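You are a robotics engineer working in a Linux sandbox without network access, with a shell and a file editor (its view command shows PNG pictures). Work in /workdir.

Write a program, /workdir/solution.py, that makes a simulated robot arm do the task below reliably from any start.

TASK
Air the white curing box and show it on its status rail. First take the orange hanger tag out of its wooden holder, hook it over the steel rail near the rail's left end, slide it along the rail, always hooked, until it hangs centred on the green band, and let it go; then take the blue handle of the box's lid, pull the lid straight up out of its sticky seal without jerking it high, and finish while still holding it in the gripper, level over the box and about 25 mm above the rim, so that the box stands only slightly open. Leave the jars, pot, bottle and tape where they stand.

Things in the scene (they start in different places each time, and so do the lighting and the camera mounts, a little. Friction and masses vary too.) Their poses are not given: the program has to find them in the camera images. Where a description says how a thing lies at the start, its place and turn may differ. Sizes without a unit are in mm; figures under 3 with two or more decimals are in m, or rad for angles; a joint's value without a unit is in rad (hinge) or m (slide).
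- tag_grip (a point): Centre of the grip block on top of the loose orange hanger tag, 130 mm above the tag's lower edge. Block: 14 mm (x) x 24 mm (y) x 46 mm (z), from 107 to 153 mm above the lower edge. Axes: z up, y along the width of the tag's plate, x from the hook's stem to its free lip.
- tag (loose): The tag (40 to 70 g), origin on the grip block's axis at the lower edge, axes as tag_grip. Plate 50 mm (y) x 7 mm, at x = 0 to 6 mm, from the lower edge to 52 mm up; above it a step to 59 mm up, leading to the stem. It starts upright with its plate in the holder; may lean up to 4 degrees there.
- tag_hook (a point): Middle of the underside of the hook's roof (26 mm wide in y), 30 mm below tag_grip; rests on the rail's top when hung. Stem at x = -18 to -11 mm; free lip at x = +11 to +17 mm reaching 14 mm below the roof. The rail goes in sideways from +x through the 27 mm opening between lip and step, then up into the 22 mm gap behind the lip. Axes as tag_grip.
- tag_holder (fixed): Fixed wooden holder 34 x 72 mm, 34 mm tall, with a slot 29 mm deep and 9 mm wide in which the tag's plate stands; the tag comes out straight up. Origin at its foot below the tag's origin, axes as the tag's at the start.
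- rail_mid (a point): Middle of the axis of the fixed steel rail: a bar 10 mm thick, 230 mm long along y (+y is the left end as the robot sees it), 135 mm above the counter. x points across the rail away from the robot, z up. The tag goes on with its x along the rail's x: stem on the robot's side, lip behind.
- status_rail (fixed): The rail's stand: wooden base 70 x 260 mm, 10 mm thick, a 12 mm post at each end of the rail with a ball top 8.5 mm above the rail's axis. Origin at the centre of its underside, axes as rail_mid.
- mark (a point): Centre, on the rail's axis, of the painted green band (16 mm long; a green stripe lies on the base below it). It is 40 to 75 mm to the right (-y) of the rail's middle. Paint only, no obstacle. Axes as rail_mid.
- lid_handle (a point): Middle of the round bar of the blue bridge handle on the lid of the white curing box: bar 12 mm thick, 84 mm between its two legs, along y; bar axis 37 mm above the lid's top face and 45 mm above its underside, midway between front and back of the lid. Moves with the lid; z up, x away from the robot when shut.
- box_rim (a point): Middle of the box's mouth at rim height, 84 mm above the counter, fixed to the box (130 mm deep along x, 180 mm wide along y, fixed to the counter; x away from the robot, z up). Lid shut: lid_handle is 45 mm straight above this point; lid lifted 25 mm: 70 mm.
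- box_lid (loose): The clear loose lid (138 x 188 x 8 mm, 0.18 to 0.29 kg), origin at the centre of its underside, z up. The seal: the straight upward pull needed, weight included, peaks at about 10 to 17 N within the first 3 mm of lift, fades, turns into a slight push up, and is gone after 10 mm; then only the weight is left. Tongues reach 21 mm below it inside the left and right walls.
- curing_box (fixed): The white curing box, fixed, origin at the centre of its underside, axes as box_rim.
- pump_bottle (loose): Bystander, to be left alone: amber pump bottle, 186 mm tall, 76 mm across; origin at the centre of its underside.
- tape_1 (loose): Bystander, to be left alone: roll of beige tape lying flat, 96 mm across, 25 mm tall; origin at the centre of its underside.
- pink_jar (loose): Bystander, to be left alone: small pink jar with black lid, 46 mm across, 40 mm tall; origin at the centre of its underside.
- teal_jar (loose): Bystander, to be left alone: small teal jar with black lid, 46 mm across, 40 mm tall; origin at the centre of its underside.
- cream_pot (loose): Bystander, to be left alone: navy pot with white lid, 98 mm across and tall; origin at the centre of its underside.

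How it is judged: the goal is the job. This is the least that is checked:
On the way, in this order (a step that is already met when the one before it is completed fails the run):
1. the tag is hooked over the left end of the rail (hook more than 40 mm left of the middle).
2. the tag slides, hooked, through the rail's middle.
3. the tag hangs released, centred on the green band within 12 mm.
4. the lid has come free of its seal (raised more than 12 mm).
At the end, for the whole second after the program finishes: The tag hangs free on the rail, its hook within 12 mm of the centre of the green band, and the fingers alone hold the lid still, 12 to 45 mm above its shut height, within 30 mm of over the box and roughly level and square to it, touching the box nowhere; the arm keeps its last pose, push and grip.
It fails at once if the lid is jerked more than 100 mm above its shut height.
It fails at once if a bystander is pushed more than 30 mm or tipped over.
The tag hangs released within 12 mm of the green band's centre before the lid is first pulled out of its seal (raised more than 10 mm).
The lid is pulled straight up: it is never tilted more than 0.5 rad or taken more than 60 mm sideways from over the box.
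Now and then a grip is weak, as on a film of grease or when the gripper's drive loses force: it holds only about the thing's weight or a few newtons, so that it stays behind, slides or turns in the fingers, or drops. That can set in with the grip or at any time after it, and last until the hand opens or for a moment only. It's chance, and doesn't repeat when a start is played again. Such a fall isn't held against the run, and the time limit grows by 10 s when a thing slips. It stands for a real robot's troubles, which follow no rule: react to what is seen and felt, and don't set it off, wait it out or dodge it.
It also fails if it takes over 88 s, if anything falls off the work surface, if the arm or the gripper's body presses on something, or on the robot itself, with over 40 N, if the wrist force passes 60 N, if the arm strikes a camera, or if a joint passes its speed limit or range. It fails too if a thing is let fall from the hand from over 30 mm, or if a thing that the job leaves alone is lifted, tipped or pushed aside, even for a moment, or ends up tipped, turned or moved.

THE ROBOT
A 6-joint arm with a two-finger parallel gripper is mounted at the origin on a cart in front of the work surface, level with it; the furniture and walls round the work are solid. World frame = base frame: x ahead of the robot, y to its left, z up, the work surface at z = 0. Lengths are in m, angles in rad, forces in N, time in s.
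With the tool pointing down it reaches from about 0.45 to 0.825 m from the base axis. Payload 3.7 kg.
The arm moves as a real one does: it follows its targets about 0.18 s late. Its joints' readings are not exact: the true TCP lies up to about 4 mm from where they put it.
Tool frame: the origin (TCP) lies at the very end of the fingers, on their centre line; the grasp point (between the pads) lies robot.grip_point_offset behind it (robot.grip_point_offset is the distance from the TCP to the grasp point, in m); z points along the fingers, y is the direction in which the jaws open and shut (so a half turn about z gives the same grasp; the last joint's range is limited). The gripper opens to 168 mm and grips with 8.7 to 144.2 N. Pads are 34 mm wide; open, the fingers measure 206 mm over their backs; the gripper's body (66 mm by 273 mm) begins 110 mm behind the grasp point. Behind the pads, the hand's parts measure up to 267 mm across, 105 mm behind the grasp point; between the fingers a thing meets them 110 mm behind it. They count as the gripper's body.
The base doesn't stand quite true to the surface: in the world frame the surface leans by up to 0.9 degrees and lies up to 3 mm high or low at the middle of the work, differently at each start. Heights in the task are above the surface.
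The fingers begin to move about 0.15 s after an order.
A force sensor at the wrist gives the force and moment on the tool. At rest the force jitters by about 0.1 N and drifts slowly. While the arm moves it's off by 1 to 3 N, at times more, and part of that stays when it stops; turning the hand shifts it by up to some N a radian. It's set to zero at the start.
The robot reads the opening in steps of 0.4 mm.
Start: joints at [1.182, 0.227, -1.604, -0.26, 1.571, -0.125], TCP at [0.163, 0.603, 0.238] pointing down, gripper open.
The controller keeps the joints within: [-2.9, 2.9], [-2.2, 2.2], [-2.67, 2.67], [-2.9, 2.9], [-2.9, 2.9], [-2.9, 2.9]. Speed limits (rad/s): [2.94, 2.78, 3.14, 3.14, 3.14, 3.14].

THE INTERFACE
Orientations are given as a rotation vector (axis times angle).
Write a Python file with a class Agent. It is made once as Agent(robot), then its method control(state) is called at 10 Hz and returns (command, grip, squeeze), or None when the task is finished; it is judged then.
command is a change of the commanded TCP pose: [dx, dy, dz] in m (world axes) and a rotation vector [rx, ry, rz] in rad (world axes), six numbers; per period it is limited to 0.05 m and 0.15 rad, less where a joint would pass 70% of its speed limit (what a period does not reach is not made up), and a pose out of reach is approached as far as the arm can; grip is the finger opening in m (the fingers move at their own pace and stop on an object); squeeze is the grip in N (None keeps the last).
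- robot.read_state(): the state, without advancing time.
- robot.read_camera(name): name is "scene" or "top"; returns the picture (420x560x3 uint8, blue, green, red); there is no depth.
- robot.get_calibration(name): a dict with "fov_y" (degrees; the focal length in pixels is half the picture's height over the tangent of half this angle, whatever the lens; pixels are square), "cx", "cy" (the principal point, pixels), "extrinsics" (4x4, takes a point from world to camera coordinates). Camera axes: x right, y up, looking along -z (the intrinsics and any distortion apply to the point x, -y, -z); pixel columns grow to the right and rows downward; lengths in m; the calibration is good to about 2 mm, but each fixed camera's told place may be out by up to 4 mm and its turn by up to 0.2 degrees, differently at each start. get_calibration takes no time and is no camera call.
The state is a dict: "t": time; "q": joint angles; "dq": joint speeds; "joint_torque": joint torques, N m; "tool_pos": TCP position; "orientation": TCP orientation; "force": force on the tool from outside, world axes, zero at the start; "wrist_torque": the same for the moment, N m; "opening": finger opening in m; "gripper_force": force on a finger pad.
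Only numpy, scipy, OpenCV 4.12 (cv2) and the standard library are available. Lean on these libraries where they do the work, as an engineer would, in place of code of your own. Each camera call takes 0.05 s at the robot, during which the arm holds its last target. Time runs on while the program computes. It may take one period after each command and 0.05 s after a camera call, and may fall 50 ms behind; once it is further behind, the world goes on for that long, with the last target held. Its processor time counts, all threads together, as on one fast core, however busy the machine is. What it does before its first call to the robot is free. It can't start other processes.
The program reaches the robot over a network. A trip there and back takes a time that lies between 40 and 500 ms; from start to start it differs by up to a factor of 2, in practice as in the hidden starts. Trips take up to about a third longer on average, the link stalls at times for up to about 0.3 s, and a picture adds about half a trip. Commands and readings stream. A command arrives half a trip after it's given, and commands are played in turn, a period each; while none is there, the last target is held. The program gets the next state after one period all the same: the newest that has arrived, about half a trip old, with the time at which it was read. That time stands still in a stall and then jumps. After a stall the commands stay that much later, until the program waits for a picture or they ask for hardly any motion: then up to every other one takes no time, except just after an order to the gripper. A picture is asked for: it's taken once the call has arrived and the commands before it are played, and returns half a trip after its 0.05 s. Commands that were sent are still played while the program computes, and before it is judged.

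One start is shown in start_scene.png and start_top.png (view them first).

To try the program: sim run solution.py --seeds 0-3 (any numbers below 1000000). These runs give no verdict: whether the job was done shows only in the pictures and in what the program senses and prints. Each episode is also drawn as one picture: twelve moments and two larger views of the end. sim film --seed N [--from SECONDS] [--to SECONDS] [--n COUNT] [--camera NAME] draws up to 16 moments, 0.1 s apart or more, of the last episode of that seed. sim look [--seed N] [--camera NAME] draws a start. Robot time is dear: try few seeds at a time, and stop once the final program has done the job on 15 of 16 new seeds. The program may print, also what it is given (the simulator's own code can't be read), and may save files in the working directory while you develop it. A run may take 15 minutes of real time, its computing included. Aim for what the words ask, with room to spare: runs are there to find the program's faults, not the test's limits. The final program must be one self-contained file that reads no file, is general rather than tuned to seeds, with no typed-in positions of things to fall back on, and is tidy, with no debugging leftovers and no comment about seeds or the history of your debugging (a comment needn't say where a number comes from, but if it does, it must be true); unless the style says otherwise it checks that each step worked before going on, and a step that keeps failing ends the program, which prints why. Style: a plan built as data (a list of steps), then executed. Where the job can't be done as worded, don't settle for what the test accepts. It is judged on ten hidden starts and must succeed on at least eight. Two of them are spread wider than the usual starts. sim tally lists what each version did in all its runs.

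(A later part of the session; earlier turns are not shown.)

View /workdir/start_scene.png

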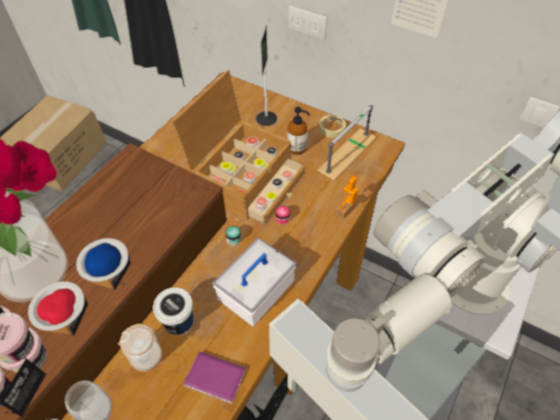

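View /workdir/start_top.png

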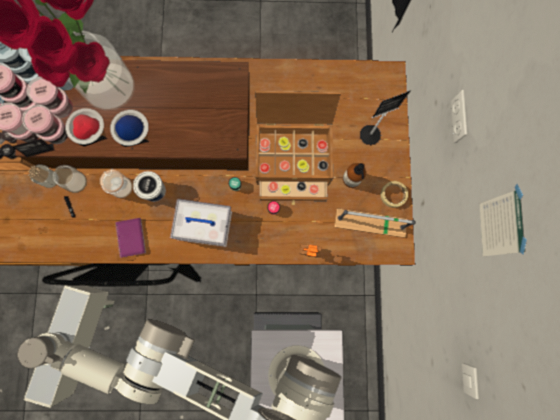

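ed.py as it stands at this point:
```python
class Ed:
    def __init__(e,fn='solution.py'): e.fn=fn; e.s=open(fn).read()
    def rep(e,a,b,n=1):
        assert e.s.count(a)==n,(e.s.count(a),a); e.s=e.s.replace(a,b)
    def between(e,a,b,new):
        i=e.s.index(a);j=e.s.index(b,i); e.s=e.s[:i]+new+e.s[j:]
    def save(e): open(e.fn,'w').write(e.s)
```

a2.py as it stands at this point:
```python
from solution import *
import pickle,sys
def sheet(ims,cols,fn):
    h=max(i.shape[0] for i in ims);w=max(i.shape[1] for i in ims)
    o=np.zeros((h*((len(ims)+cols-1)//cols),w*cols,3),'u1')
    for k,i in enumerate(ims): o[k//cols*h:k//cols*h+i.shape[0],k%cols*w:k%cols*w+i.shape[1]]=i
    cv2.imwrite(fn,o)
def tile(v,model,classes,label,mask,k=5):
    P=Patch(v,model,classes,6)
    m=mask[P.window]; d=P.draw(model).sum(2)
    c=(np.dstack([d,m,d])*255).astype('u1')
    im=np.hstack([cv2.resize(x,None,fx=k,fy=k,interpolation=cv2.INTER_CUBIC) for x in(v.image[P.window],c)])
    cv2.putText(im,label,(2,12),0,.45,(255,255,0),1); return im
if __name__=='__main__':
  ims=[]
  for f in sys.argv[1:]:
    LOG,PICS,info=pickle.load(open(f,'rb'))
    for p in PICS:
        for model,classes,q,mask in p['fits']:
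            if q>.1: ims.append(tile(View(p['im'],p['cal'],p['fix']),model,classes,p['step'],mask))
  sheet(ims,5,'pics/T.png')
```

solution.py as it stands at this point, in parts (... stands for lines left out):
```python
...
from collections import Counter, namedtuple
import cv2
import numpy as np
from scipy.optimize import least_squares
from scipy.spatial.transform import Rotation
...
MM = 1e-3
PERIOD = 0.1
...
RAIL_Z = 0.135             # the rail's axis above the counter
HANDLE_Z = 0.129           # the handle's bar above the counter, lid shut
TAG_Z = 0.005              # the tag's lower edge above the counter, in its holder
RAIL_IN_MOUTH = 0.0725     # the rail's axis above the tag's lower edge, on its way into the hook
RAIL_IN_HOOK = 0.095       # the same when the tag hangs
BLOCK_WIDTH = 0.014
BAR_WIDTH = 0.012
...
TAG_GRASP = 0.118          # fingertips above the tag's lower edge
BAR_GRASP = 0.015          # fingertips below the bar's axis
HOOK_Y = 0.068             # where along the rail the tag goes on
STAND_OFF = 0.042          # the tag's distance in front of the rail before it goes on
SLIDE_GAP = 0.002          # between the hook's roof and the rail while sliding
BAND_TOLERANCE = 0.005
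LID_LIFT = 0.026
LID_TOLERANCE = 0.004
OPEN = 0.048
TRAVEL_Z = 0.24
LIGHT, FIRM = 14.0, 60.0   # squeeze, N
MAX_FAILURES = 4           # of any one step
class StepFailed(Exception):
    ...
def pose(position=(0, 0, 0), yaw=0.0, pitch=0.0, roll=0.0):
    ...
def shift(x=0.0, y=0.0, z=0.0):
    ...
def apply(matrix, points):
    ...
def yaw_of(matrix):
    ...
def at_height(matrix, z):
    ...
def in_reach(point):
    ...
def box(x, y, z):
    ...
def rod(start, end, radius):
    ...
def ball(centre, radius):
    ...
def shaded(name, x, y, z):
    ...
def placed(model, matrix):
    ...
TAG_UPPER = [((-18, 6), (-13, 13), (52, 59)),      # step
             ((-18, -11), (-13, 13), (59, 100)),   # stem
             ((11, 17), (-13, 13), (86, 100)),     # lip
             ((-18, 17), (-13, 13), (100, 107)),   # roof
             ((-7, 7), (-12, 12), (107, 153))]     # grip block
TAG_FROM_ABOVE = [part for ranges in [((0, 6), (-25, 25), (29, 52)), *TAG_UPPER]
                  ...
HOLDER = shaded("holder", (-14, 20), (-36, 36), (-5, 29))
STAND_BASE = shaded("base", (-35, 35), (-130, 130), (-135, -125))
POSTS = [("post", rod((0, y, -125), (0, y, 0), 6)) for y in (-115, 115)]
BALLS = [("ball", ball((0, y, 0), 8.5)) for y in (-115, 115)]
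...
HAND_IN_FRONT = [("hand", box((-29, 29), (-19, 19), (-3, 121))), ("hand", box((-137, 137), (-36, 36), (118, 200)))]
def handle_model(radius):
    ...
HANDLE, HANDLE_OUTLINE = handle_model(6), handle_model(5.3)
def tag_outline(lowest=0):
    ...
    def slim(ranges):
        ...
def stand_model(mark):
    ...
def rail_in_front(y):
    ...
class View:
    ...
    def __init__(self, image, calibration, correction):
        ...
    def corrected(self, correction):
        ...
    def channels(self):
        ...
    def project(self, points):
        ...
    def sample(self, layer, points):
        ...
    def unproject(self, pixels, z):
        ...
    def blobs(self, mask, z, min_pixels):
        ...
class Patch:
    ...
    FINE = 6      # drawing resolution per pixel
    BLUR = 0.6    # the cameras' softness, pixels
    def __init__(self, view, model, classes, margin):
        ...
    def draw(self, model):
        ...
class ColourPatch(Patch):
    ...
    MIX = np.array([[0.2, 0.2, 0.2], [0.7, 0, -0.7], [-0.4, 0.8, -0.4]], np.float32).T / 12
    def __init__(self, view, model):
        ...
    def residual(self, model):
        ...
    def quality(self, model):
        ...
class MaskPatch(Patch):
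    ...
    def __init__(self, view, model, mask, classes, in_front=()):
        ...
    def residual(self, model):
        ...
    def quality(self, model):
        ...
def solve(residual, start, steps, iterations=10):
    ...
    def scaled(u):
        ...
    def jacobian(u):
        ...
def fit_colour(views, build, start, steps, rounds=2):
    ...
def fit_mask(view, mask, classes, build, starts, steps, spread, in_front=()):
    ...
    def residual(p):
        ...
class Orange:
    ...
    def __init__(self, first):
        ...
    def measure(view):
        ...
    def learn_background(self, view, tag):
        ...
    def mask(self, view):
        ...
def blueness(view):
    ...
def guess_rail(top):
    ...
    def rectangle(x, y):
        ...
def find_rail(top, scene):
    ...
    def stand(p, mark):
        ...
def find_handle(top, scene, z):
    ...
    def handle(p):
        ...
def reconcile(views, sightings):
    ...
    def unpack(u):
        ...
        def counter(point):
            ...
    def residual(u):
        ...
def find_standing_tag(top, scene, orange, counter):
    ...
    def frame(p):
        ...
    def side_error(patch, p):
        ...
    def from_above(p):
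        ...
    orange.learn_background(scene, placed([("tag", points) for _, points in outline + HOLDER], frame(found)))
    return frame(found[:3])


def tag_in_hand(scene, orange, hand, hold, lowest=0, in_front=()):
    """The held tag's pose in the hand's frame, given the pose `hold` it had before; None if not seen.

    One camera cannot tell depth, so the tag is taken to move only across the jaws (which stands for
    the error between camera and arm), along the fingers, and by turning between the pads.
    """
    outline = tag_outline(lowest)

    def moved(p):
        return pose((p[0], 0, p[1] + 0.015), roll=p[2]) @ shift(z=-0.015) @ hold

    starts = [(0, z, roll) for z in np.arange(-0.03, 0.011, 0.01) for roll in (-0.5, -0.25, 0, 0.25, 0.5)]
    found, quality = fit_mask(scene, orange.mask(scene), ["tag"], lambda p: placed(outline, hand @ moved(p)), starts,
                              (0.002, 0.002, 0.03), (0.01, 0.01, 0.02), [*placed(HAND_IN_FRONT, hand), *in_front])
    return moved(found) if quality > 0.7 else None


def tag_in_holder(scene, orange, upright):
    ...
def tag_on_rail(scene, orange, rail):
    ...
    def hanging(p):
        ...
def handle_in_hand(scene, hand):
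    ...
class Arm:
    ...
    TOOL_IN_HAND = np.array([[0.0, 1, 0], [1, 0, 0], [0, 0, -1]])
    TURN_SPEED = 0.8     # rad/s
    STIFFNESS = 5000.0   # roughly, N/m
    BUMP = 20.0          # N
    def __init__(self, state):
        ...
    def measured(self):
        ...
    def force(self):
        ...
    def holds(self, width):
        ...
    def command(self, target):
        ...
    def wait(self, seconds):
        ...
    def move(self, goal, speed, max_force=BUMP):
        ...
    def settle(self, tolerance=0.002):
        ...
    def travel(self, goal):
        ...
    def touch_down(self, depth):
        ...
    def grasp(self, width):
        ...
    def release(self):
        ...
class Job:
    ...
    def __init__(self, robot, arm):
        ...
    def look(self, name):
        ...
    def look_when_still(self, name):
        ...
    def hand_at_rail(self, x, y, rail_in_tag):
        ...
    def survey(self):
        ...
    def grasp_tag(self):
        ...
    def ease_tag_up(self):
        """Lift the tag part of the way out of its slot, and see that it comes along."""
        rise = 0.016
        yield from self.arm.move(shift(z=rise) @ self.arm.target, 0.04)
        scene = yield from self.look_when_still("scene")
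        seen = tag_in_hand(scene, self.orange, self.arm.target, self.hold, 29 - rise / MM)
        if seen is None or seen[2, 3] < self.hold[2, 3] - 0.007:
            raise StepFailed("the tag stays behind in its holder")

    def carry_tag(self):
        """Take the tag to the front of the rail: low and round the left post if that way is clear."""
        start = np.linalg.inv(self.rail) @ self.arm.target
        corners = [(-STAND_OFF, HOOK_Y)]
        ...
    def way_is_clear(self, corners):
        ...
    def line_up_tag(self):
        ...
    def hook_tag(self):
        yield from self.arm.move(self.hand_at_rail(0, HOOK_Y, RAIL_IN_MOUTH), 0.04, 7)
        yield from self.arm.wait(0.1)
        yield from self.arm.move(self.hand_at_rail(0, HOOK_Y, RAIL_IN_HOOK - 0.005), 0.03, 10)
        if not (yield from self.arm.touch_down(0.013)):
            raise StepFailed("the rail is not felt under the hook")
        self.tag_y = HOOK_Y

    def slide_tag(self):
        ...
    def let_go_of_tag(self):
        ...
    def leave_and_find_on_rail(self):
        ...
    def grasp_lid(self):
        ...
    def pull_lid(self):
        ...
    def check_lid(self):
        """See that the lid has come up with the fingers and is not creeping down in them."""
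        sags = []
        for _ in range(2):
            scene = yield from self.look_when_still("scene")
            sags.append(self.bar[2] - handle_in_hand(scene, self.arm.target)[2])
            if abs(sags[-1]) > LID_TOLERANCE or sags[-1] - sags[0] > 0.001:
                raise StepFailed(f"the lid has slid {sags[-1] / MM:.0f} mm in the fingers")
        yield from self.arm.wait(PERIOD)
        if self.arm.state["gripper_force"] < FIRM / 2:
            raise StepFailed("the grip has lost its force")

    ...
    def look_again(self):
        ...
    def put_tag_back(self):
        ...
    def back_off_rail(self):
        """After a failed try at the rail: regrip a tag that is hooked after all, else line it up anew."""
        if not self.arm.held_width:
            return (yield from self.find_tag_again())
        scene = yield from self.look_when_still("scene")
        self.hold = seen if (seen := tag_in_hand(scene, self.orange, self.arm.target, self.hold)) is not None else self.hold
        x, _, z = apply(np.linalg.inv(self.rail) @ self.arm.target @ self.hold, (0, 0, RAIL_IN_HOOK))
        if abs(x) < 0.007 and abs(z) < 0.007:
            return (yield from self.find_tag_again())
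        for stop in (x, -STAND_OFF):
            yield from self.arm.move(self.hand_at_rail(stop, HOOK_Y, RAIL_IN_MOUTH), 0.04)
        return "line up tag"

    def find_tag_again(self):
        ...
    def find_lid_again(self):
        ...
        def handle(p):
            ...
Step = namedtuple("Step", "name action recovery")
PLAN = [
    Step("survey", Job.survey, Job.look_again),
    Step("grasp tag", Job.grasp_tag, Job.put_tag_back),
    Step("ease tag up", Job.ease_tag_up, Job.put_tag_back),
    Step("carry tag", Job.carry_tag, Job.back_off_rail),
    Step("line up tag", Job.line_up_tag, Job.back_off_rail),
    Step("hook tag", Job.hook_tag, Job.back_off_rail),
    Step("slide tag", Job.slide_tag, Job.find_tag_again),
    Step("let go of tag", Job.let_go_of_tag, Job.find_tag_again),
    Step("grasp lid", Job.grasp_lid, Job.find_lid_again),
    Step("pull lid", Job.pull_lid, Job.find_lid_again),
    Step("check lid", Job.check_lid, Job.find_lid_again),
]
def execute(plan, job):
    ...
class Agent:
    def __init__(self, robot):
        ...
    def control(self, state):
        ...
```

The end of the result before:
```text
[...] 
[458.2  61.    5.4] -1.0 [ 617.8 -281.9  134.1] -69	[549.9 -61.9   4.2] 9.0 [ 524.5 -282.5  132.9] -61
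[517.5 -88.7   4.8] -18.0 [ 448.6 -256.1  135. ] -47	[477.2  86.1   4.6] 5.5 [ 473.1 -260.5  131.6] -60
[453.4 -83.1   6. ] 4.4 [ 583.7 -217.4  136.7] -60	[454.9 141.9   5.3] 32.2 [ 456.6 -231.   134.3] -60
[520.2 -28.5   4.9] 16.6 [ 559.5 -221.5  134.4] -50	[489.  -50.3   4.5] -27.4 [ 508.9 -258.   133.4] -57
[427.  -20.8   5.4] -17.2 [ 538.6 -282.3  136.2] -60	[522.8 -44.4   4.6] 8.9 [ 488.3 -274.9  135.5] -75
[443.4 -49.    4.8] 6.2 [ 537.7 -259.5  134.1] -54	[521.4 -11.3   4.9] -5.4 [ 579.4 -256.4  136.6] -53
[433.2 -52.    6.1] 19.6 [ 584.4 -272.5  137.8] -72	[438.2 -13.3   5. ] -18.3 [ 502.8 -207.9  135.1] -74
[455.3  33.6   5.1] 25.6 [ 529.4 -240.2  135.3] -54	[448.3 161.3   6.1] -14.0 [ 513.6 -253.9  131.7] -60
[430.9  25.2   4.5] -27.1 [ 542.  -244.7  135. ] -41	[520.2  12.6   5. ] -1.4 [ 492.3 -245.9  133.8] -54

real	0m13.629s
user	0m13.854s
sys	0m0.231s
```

```bash
cd /workdir; python3 - <<'E'
from ed import *
e=Ed()
e.between('    One camera cannot tell depth','    outline = tag_outline(lowest)','''    The fit lets the tag move across the jaws (which stands for the error between camera and arm),
    slide along the fingers, and turn between the pads. One camera cannot tell depth, so the first
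    millimetres of a slide are put down mostly to an error along the line of sight.
    """
''')
e.rep("    return moved(found) if quality > 0.7 else None\n","""    if quality < 0.7:
        return None
    sight = apply(np.linalg.inv(hand), scene.to_world[:3, 3])
    return pose(-sight / sight[2] * np.clip(0.6 * found[1], -0.003, 0.003)) @ moved(found)
""")
e.rep("seen[2, 3] < self.hold[2, 3] - 0.007","seen[2, 3] < self.hold[2, 3] - 0.003")
e.rep("RAIL_IN_HOOK - 0.005), 0.03, 10)","RAIL_IN_HOOK - 0.006), 0.03, 10)")
e.rep("touch_down(0.013)","touch_down(0.014)")
e.between("        self.hold = seen if (seen","        for stop in","""        seen = tag_in_hand(scene, self.orange, self.arm.target, self.hold,
                           in_front=placed(rail_in_front(HOOK_Y), self.rail))
        if seen is not None:
            self.hold = seen
        x, _, z = apply(np.linalg.inv(self.rail) @ self.arm.target @ self.hold, (0, 0, RAIL_IN_HOOK))
        if abs(x) < 0.007 and abs(z) < 0.01:
            return (yield from self.find_tag_again())
""")
e.rep("sags[-1] - sags[0] > 0.001:","sags[-1] - sags[0] > 0.0012:")
e.save()
E
mkdir -p old; mv data/r*.pkl old; cat solution.py devtail.py > dev.py; time sim run dev.py --seeds 4-11 | grep -v drawn
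```

```text
seed 4: ran (36.29 s, 2.14 s of it while the program computed)
  peaks (forces smoothed over 0.04 s; joint_speed as a share of its limit): {'wrist_N': 13.58, 'joint_speed': 0.38}
  printed:
      [0.0] survey Fmax 0.0
      [0.0] grasp tag Fmax 6.3
      [7.6] ease tag up Fmax 4.4 fit[-0.9  6.7 33. ] q0.91
      [8.4] carry tag Fmax 2.4
      [10.4] line up tag Fmax 2.5 fit[-0.3  5.4 19.7] q0.95
      [11.3] hook tag Fmax 3.4 touch True 4.5
      [16.0] slide tag Fmax 8.1 touch True 1.8
      [21.4] let go of tag Fmax 8.1 fit[ -0.1 -58.1 118.8 -51.1] q0.96
      [23.7] grasp lid Fmax 4.2 fit[-1.3 -0.9] q0.99
      [29.8] pull lid Fmax 13.8
      [32.7] check lid Fmax 2.5 fit[-1.6 -0.1] q0.99 fit[-1.5 -0.3] q0.99
    Done: the tag hangs on the green band and the lid is held ajar.
    data/r217371_1567.pkl mark -60.6 rail [ 583.6 -217.3  136.7] tag [453.6 -83.1   5.9] 5 q3 -2.34 Fz -2.3
seed 5: ran (49.19 s, 3.63 s of it while the program computed)
  peaks (forces smoothed over 0.04 s; joint_speed as a share of its limit): {'wrist_N': 32.89, 'joint_speed': 0.48}
  printed:
      [0.0] survey Fmax 0.0
      [0.0] grasp tag Fmax 4.2
      [7.5] ease tag up Fmax 4.7 fit[ 0.5  2.  20.1] q0.95
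      [8.4] carry tag Fmax 3.3
      [11.6] line up tag Fmax 2.1 fit[3.2 2.7 5.8] q0.94
      [12.5] hook tag Fmax 2.7 touch True 7.2
      [18.1] slide tag Fmax 9.2 touch True 3.6
      [24.1] let go of tag Fmax 8.6 fit[  0.2 -55.8  74.  -26.3] q0.97
      [26.4] grasp lid Fmax 4.2 fit[3.  0.4] q0.98
      [32.5] pull lid Fmax 5.7
    34.4 s, pull lid: it slipped out of the fingers
      [34.4] RECOVER pull lid Fmax 38.8
      [37.4] grasp lid Fmax 4.3 fit[ 3.4 -0.6] q0.98
      [42.6] pull lid Fmax 12.4
      [45.5] check lid Fmax 2.6 fit[ 3.5 -0.5] q0.98 fit[ 3.4 -0.3] q0.98
    Done: the tag hangs on the green band and the lid is held ajar.
    data/r217392_1566.pkl mark -60.3 rail [ 456.6 -231.2  134.2] tag [454.6 141.9   5.4] 33 q3 -2.32 Fz -1.9
seed 6: ran (36.88 s, 2.25 s of it while the program computed)
  peaks (forces smoothed over 0.04 s; joint_speed as a share of its limit): {'wrist_N': 12.72, 'joint_speed': 0.41}
  printed:
      [0.0] survey Fmax 0.0
      [0.0] grasp tag Fmax 5.5
      [8.4] ease tag up Fmax 4.0 fit[ 3.   7.  76.8] q0.89
      [9.2] carry tag Fmax 3.2
      [11.6] line up tag Fmax 1.9 fit[ 4.8  2.6 11. ] q0.94
      [12.5] hook tag Fmax 3.8 touch True 2.7
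      [16.6] slide tag Fmax 9.3 touch True 2.5
      [22.2] let go of tag Fmax 10.1 fit[  1.3 -50.3  79.1  27.2] q0.97
      [24.5] grasp lid Fmax 4.1 fit[4.6 0.7] q0.99
      [30.6] pull lid Fmax 13.1
      [33.4] check lid Fmax 2.1 fit[4.4 1. ] q0.99 fit[4.5 0.6] q0.99
    Done: the tag hangs on the green band and the lid is held ajar.
    data/r217371_1570.pkl mark -50.2 rail [ 559.5 -221.5  134.3] tag [520.  -28.4   4.9] 16 q3 -2.16 Fz -1.7
seed 7: ran (35.21 s, 2.69 s of it while the program computed)
  peaks (forces smoothed over 0.04 s; joint_speed as a share of its limit): {'wrist_N': 12.93, 'joint_speed': 0.33}
  printed:
      [0.0] survey Fmax 0.0
      [0.1] grasp tag Fmax 3.2
      [7.5] ease tag up Fmax 2.2 fit[ 0.7  1.1 -4.9] q0.92
      [8.4] carry tag Fmax 3.0
      [10.5] line up tag Fmax 1.2 fit[-0.4  7.7  4.9] q0.77
      [11.4] hook tag Fmax 3.4 touch True 0.8
      [15.0] slide tag Fmax 8.5 touch True 3.7
      [21.1] let go of tag Fmax 9.5 fit[ -1.1 -53.2 166.8 -12.4] q0.88
      [23.4] grasp lid Fmax 3.2 fit[1.5 0.8] q0.98
      [29.2] pull lid Fmax 13.3
      [31.9] check lid Fmax 2.6 fit[1.5 0.6] q0.98 fit[1.5 0.9] q0.99
    Done: the tag hangs on the green band and the lid is held ajar.
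    data/r217367_1568.pkl mark -57.0 rail [ 508.9 -258.1  133.3] tag [488.8 -50.2   4.5] -28 q3 -2.25 Fz -2.5
seed 8: ran (46.25 s, 2.98 s of it while the program computed)
  peaks (forces smoothed over 0.04 s; joint_speed as a share of its limit): {'wrist_N': 32.32, 'joint_speed': 0.35}
  printed:
      [0.0] survey Fmax 0.0
      [0.1] grasp tag Fmax 3.6
      [7.7] ease tag up Fmax 3.6 fit[  1.5   2.4 -17.3] q0.96
      [8.5] carry tag Fmax 3.5
      [10.8] line up tag Fmax 2.3 fit[ 2.8  5.9 13.2] q0.95
      [11.8] hook tag Fmax 2.1 touch True 3.4
      [16.1] slide tag Fmax 7.8 touch True 1.9
      [21.5] let go of tag Fmax 6.6 fit[  0.6 -61.5 112.8 -21.7] q0.97
      [23.8] grasp lid Fmax 3.8 fit[ 3.7 -1.9] q0.99
      [30.1] pull lid Fmax 32.5
    31.8 s, pull lid: it slipped out of the fingers
      [31.8] RECOVER pull lid Fmax 4.4
      [34.6] grasp lid Fmax 2.8 fit[ 3.9 -1.7] q0.99
      [40.0] pull lid Fmax 13.7
      [42.9] check lid Fmax 3.3 fit[ 4.3 -2.9] q0.99 fit[ 4.2 -2.9] q0.99
    Done: the tag hangs on the green band and the lid is held ajar.
    data/r217442_1607.pkl mark -59.9 rail [ 538.6 -282.4  136.2] tag [427.  -20.8   5.4] -17 q3 -2.43 Fz -2.6
seed 9: ran (37.03 s, 2.65 s of it while the program computed)
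  peaks (forces smoothed over 0.04 s; joint_speed as a share of its limit): {'wrist_N': 12.27, 'joint_speed': 0.4}
  printed:
      [0.0] survey Fmax 0.0
      [0.0] grasp tag Fmax 3.3
      [7.8] ease tag up Fmax 5.6 fit[2.2 2.1 6.2] q0.96
      [8.7] carry tag Fmax 3.3
      [11.4] line up tag Fmax 2.6 fit[ 3.4  2.2 -0.1] q0.92
      [12.3] hook tag Fmax 2.2 touch True 3.9
      [16.9] slide tag Fmax 7.8 touch True 1.2
      [22.6] let go of tag Fmax 7.7 fit[ -0.2 -74.1  55.8  -6.4] q0.98
      [24.8] grasp lid Fmax 3.2 fit[3.9 2.4] q0.96
      [30.6] pull lid Fmax 12.8
      [33.4] check lid Fmax 3.1 fit[3.6 2.6] q0.97 fit[3.6 2.6] q0.97
    Done: the tag hangs on the green band and the lid is held ajar.
    data/r217430_1615.pkl mark -75.4 rail [ 488.3 -274.8  135.6] tag [522.7 -44.3   4.6] 9 q3 -2.19 Fz -3.1
seed 10: ran (37.04 s, 2.78 s of it while the program computed)
  peaks (forces smoothed over 0.04 s; joint_speed as a share of its limit): {'wrist_N': 14.81, 'joint_speed': 0.38}
  printed:
      [0.0] survey Fmax 0.0
      [0.1] grasp tag Fmax 4.9
      [7.7] ease tag up Fmax 5.0 fit[-0.1  4.3 -9.8] q0.89
      [8.6] carry tag Fmax 3.9
      [10.6] line up tag Fmax 1.7 fit[ 1.9  3.1 -5.1] q0.95
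      [11.5] hook tag Fmax 3.7 touch True 4.9
      [16.5] slide tag Fmax 9.0 touch True 2.6
      [22.2] let go of tag Fmax 8.7 fit[ -1.5 -51.4  65.6 -78.3] q0.96
      [24.5] grasp lid Fmax 2.8 fit[ 2.2 -1.8] q0.98
      [30.9] pull lid Fmax 14.6
      [33.6] check lid Fmax 3.3 fit[ 2.3 -2. ] q0.98 fit[ 2.3 -2. ] q0.98
    Done: the tag hangs on the green band and the lid is held ajar.
    data/r217429_1618.pkl mark -54.3 rail [ 537.7 -259.4  134.2] tag [443.2 -49.1   4.8] 6 q3 -2.38 Fz -2.9
seed 11: ran (37.48 s, 2.32 s of it while the program computed)
  peaks (forces smoothed over 0.04 s; joint_speed as a share of its limit): {'wrist_N': 15.33, 'joint_speed': 0.35}
  printed:
      [0.0] survey Fmax 0.0
      [0.0] grasp tag Fmax 3.7
      [7.3] ease tag up Fmax 4.2 fit[ -2.    1.9 -13.2] q0.98
      [8.1] carry tag Fmax 3.4
      [10.4] line up tag Fmax 1.9 fit[ -0.9  -1.5 -68.5] q0.97
      [11.3] hook tag Fmax 2.7 touch True 5.7
      [16.4] slide tag Fmax 7.1 touch True 1.4
      [21.5] let go of tag Fmax 7.7 fit[  -4.1  -52.9   39.1 -139.8] q0.97
      [23.7] grasp lid Fmax 7.3 fit[-5.6  2.7] q0.98
      [30.9] pull lid Fmax 15.4
      [33.8] check lid Fmax 2.2 fit[-5.5  2.3] q0.98 fit[-5.3  2. ] q0.98
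    Done: the tag hangs on the green band and the lid is held ajar.
    data/r217445_1631.pkl mark -53.4 rail [ 579.4 -256.3  136.8] tag [521.4 -11.2   4.9] -6 q3 -2.16 Fz -1.9
8 run

real	2m46.828s
user	0m0.058s
sys	0m0.007s
```

```bash
cd /workdir; cat > a4.py <<'E'
import pickle,sys,numpy as np
np.set_printoptions(precision=1,suppress=True,linewidth=200)
LOG,P,info=pickle.load(open(sys.argv[1],'rb')); a,b=map(float,sys.argv[2:4])
for n,st,T,g in LOG:
    if a<=st['t']<=b: print(n,'%.2f'%st['t'],T[:3,3]*1e3,st['tool_pos']*1e3,'F',st['force'],'%.1f %.1f %.0f'%(st['opening']*1e3,st['gripper_force'],g*1e3))
E
python3 a4.py data/r217392_1566.pkl 32.4 35.4; echo; python3 a4.py data/r217442_1607.pkl 30 32.5; python3 a2.py data/r217367_1568.pkl data/r217371_1570.pkl data/r217371_1567.pkl data/r217442_1607.pkl
```

View /workdir/pics/T.png

```text
grasp lid 32.43 [499.6 348.2 115. ] [499.7 348.5 115.6] F [-0.1 -0.6  0.2] 11.2 44.9 0
pull lid 32.53 [499.6 348.2 115.2] [499.7 348.5 115.6] F [ 0.  -0.6  0.4] 11.2 44.9 0
pull lid 33.00 [499.6 348.2 115.6] [499.7 348.5 115.6] F [-0.3 -0.5  0.1] 11.2 44.9 0
pull lid 33.09 [499.6 348.2 116.3] [499.7 348.5 115.6] F [-0.2 -0.6  0.2] 11.2 44.9 0
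pull lid 33.19 [499.6 348.2 117.3] [499.7 348.5 115.6] F [-0.2 -0.6  0.1] 11.2 44.9 0
pull lid 33.30 [499.6 348.2 118.4] [499.7 348.5 115.6] F [ 0.1 -0.5  0.1] 11.2 44.9 0
pull lid 33.40 [499.6 348.2 119.8] [499.6 348.4 115.6] F [1.1 0.  2.9] 11.2 44.9 0
pull lid 33.50 [499.6 348.2 121.2] [499.  348.2 115.6] F [ 0.6  1.2 -2.1] 11.2 44.9 0
pull lid 33.60 [499.6 348.2 122.8] [498.6 348.  116.3] F [ 0.7 -0.3 -5.1] 11.2 44.9 0
pull lid 33.69 [499.6 348.2 124.5] [498.7 348.  117.6] F [-0.2 -0.7 -5.5] 11.2 44.9 0
pull lid 33.80 [499.6 348.2 126.2] [499.  348.2 119.5] F [-0.7 -1.2 -5.3] 11.2 44.9 0
pull lid 33.90 [499.6 348.2 128. ] [499.3 348.4 121.4] F [-0.4 -0.3 -5.7] 11.2 44.9 0
pull lid 33.94 [499.6 348.2 129.8] [499.4 348.4 122.1] F [-0.4 -0.5 -5.1] 11.2 44.9 0
pull lid 34.10 [499.6 348.2 131.5] [499.5 348.5 124.9] F [-0.8  0.5 -5.4] 11.2 44.9 0
pull lid 34.20 [499.6 348.2 133.2] [499.8 348.6 126.4] F [-0.2 -0.1 -4.2] 11.2 44.9 0
pull lid 34.29 [499.6 348.2 134.8] [500.  348.6 127.4] F [-1.2 -0.4  2.9] 11.2 44.9 0
RECOVER pull lid 34.40 [499.6 348.2 134.8] [502.2 350.5 132.1] F [-8.4  1.  37.9] 6.0 24.5 48
RECOVER pull lid 34.50 [499.6 348.2 134.8] [502.2 350.1 134.2] F [ 0.3 -0.1 11.6] 0.7 6.0 48
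RECOVER pull lid 34.59 [499.6 348.2 134.8] [501.5 349.5 134.4] F [ 1.  -0.3  5. ] 0.4 2.7 48
RECOVER pull lid 34.69 [499.6 348.2 134.8] [500.6 349.  134.7] F [ 0.4 -0.2  1.1] 0.4 0.6 48
RECOVER pull lid 34.79 [499.6 348.2 134.8] [499.9 348.7 135.1] F [-0.  -0.3 -0.2] 0.4 0.0 48
RECOVER pull lid 34.89 [499.6 348.2 134.8] [499.8 348.6 135.3] F [-0.1 -0.3  0.4] 10.1 0.0 48
RECOVER pull lid 35.00 [499.6 348.2 134.8] [499.7 348.5 135.2] F [ 0.  -0.1 -0.2] 26.2 0.0 48
RECOVER pull lid 35.09 [499.6 348.2 134.8] [499.6 348.5 135.2] F [-0.1 -0.1 -0. ] 40.4 0.0 48
RECOVER pull lid 35.20 [499.6 348.2 139.3] [499.6 348.5 135.2] F [ 0.  -0.1 -0.1] 47.1 0.0 48
RECOVER pull lid 35.29 [499.6 348.2 151.2] [499.6 348.5 135.2] F [-0.  -0.1  0.1] 47.9 0.0 48
RECOVER pull lid 35.40 [499.6 348.2 168.1] [499.7 348.4 135.3] F [-0.1  0.   0. ] 47.9 0.0 48

pull lid 30.06 [485.1 343.4 113.4] [485.3 343.9 113.9] F [-0.6 -0.2  0.9] 11.2 60.0 0
pull lid 30.53 [485.1 343.4 113.9] [485.3 343.9 113.9] F [-0.7 -0.1  0.9] 11.2 60.0 0
pull lid 30.63 [485.1 343.4 114.6] [485.3 343.9 113.9] F [-0.7 -0.1  0.8] 11.2 60.0 0
pull lid 30.74 [485.1 343.4 115.6] [485.3 343.9 113.9] F [-0.7 -0.1  0.7] 11.2 60.0 0
pull lid 30.83 [485.1 343.4 116.7] [485.3 343.9 113.9] F [0.3 0.4 0.7] 11.2 60.0 0
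pull lid 30.93 [485.1 343.4 118. ] [485.1 343.8 113.9] F [1.9 1.  2.3] 11.2 60.0 0
pull lid 31.03 [485.1 343.4 119.5] [484.5 343.6 114.1] F [ 0.8  1.7 -2.5] 11.2 60.0 0
pull lid 31.14 [485.1 343.4 121.1] [484.  343.3 114.7] F [ 1.5 -0.  -8.5] 11.2 60.0 0
pull lid 31.23 [485.1 343.4 122.8] [484.  343.3 115.8] F [-0.2  0.2 -9.2] 11.2 60.0 0
pull lid 31.34 [485.1 343.4 124.5] [484.3 343.5 117.7] F [-1.2 -0.1 -9.9] 11.2 60.0 0
pull lid 31.44 [485.1 343.4 126.3] [484.6 343.6 119.7] F [ -1.8  -0.1 -10. ] 11.2 60.0 0
pull lid 31.53 [485.1 343.4 128.1] [484.8 343.7 121.4] F [ -1.4   1.1 -10. ] 11.2 60.0 0
pull lid 31.64 [485.1 343.4 129.8] [485.  343.9 123.5] F [-1.6  1.3 -9.9] 11.2 60.0 0
pull lid 31.73 [485.1 343.4 131.5] [486.3 345.  126.9] F [-9.6  0.7 31.1] 9.3 61.7 0
RECOVER pull lid 31.83 [485.1 343.4 131.5] [488.2 346.1 131.7] F [-0.3  0.5  4.4] 1.5 2.3 48
RECOVER pull lid 31.93 [485.1 343.4 131.5] [487.2 345.2 131.9] F [0.4 0.2 1.7] 0.4 1.1 48
RECOVER pull lid 32.03 [485.1 343.4 131.5] [486.2 344.7 132.1] F [0.3 0.3 0.5] 0.4 0.2 48
RECOVER pull lid 32.14 [485.1 343.4 131.5] [485.6 344.4 132.3] F [-0.1  0.5 -0.2] 3.0 0.0 48
RECOVER pull lid 32.24 [485.1 343.4 131.5] [485.4 344.2 132.2] F [0.4 0.2 0.1] 16.1 0.0 48
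RECOVER pull lid 32.34 [485.1 343.4 131.5] [485.2 344.2 132.1] F [ 0.2  0.4 -0. ] 31.4 0.0 48
RECOVER pull lid 32.43 [485.1 343.4 136.1] [485.2 344.1 132. ] F [-0.1  0.1 -0.1] 44.1 0.0 48
```

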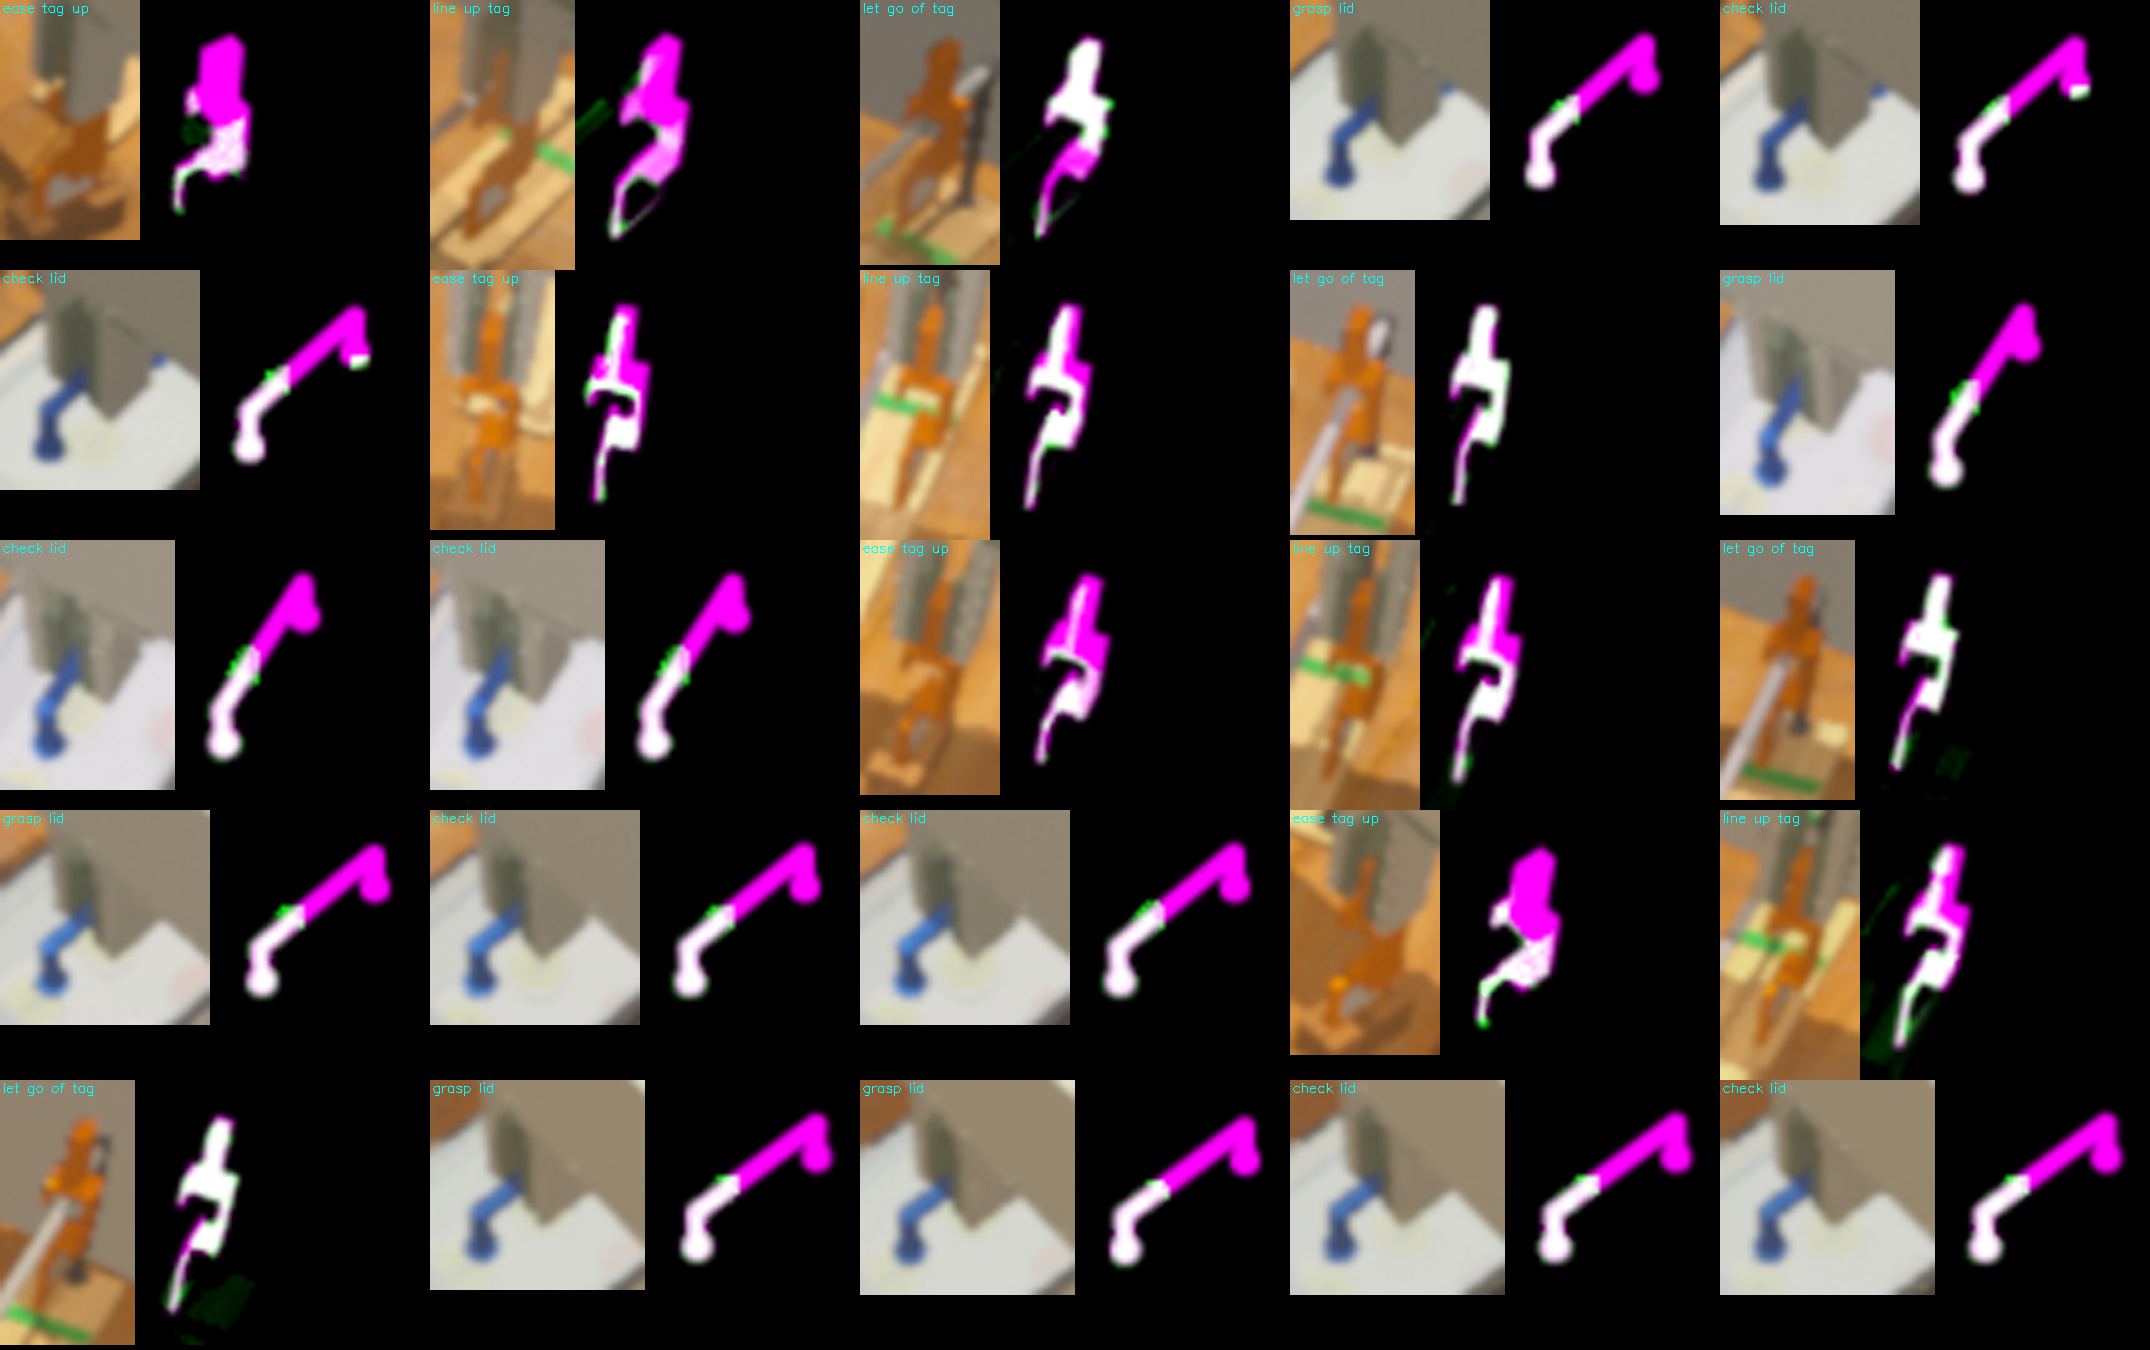

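```bash
cd /workdir; cat > a5.py <<'E'
from a2 import *
import glob
np.set_printoptions(precision=2,suppress=True,linewidth=200)
for f in sorted(glob.glob('data/r*.pkl')+glob.glob('old/r*.pkl')):
    LOG,PICS,info=pickle.load(open(f,'rb'))
    sc=View(PICS[1]['im'],PICS[1]['cal'],PICS[-2]['fix']); O=Orange(sc)
    out=f[-12:]+' wood %.2f tag %.2f black %s'%(O.wood,O.tag,np.percentile(sc.image.reshape(-1,3),.1,axis=0))
    def px(v,model,excl=None):
        P=Patch(v,model,['tag'],3); d=P.draw(model)[...,0]; x=v.image[P.window][d>.9].astype(float); x=x[x[:,0]<.3*x[:,2]]; x=x[x[:,2].argsort()]; n=max(len(x)//4,1)
        return str(np.median(x[:n],0))+str(np.median(x[-n:],0))
    out+=' S'+px(sc,placed(tag_outline(29),info['tag']@pose(pitch=-.047)))
    for p in PICS:
        if p['step'] in('let go of tag',): out+=' R'+px(View(p['im'],p['cal'],p['fix']),p['fits'][0][0])
    a=PICS[1]['im'].astype(float); b=PICS[2]['im'].astype(float); pa=1-a[...,0]/(a[...,2]+1); pb=1-b[...,0]/(b[...,2]+1)
    m=(abs(pa-O.wood)<.03)&(a[...,2]>150)&(b[...,2]<.75*a[...,2])&(pb>.45)
    print(out,'wood',np.median(a[m],0),np.median(b[m],0))
E
python3 a5.py
```

```text
367_1568.pkl wood 0.65 tag 0.95 black [13.  9. 21.] S[ 16.  71. 135.][  0. 146. 220.] R[ 23.  73. 136.][ 28.   82.5 146. ] wood [ 67. 137. 197.] [ 50.  95. 142.]
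371_1567.pkl wood 0.66 tag 0.99 black [ 4.  8. 16.] S[ 15.  76. 146.][  0. 134. 210.] R[ 17.  75. 146.][ 11.5  92.  174. ] wood [ 68. 140. 201.] [ 50.  97. 146.]
371_1570.pkl wood 0.64 tag 0.95 black [ 5.  0. 10.] S[ 15.  91. 168.][  0. 138. 209.] R[ 26.   96.  175.5][ 17.5 115.  205. ] wood [ 71.5 135.  192. ] [ 76. 107. 142.]
392_1566.pkl wood 0.69 tag 0.99 black [0. 0. 9.] S[  0.  55. 121.][  0. 134. 209.] R[  1.  62. 133.][  0. 137. 215.] wood [ 61. 132. 196.] [ 45.  94. 146.]
429_1618.pkl wood 0.67 tag 1.00 black [ 9. 22. 26.] S[ 14.  92. 175.][  0. 140. 242.] R[ 27.  94. 176.][  0.  139.  240.5] wood [ 62. 131. 194.] [ 49.  95. 144.]
430_1615.pkl wood 0.66 tag 0.99 black [ 3.  0. 11.] S[  0.  70. 141.][  0. 127. 209.] R[  2.  73. 147.][  0.  96. 185.] wood [ 65. 136. 197.] [ 45.  91. 139.]
442_1607.pkl wood 0.68 tag 0.99 black [ 6.  3. 23.] S[ 11.  81. 157.][  0.  150.5 216. ] R[ 21.  83. 159.][  4.  108.  198.5] wood [ 59.5 135.  202. ] [ 52.5  91.5 135. ]
445_1631.pkl wood 0.69 tag 1.00 black [ 0.  0. 12.] S[  0.  68. 142.][  0.  120.  217.5] R[  0.  77. 154.][  0. 123. 220.] wood [ 50. 103. 159.] [ 35.  70. 112.]
850_1346.pkl wood 0.67 tag 1.00 black [ 0.  0. 14.] S[  0. 102. 190.][  0. 148. 244.] R[  0.   99.5 186.5][  0.  149.5 240.5] wood [ 60. 126. 185.] [ 36.  72. 112.]
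852_1339.pkl wood 0.62 tag 1.00 black [20. 31. 41.] S[ 17.5 100.  181.5][  0.  150.  248.5] R[ 20.  97. 178.][  0.  144.5 243.5] wood [ 72. 136. 193.] [ 49.  85. 124.]
865_1350.pkl wood 0.65 tag 1.00 black [ 4.2  1.  18. ] S[  1.  75. 151.][  0. 146. 246.] R[  5.  80. 158.][  4.   83.  162.5] wood [ 67. 136. 195.] [ 40.  75. 112.]
895_1341.pkl wood 0.70 tag 1.00 black [ 0.  0. 17.] S[  0.  82. 164.][  0. 131. 228.] R[  0.   87.  170.5][  0.  137.5 236. ] wood [ 59. 133. 197.] [ 41.  85. 133.]
```

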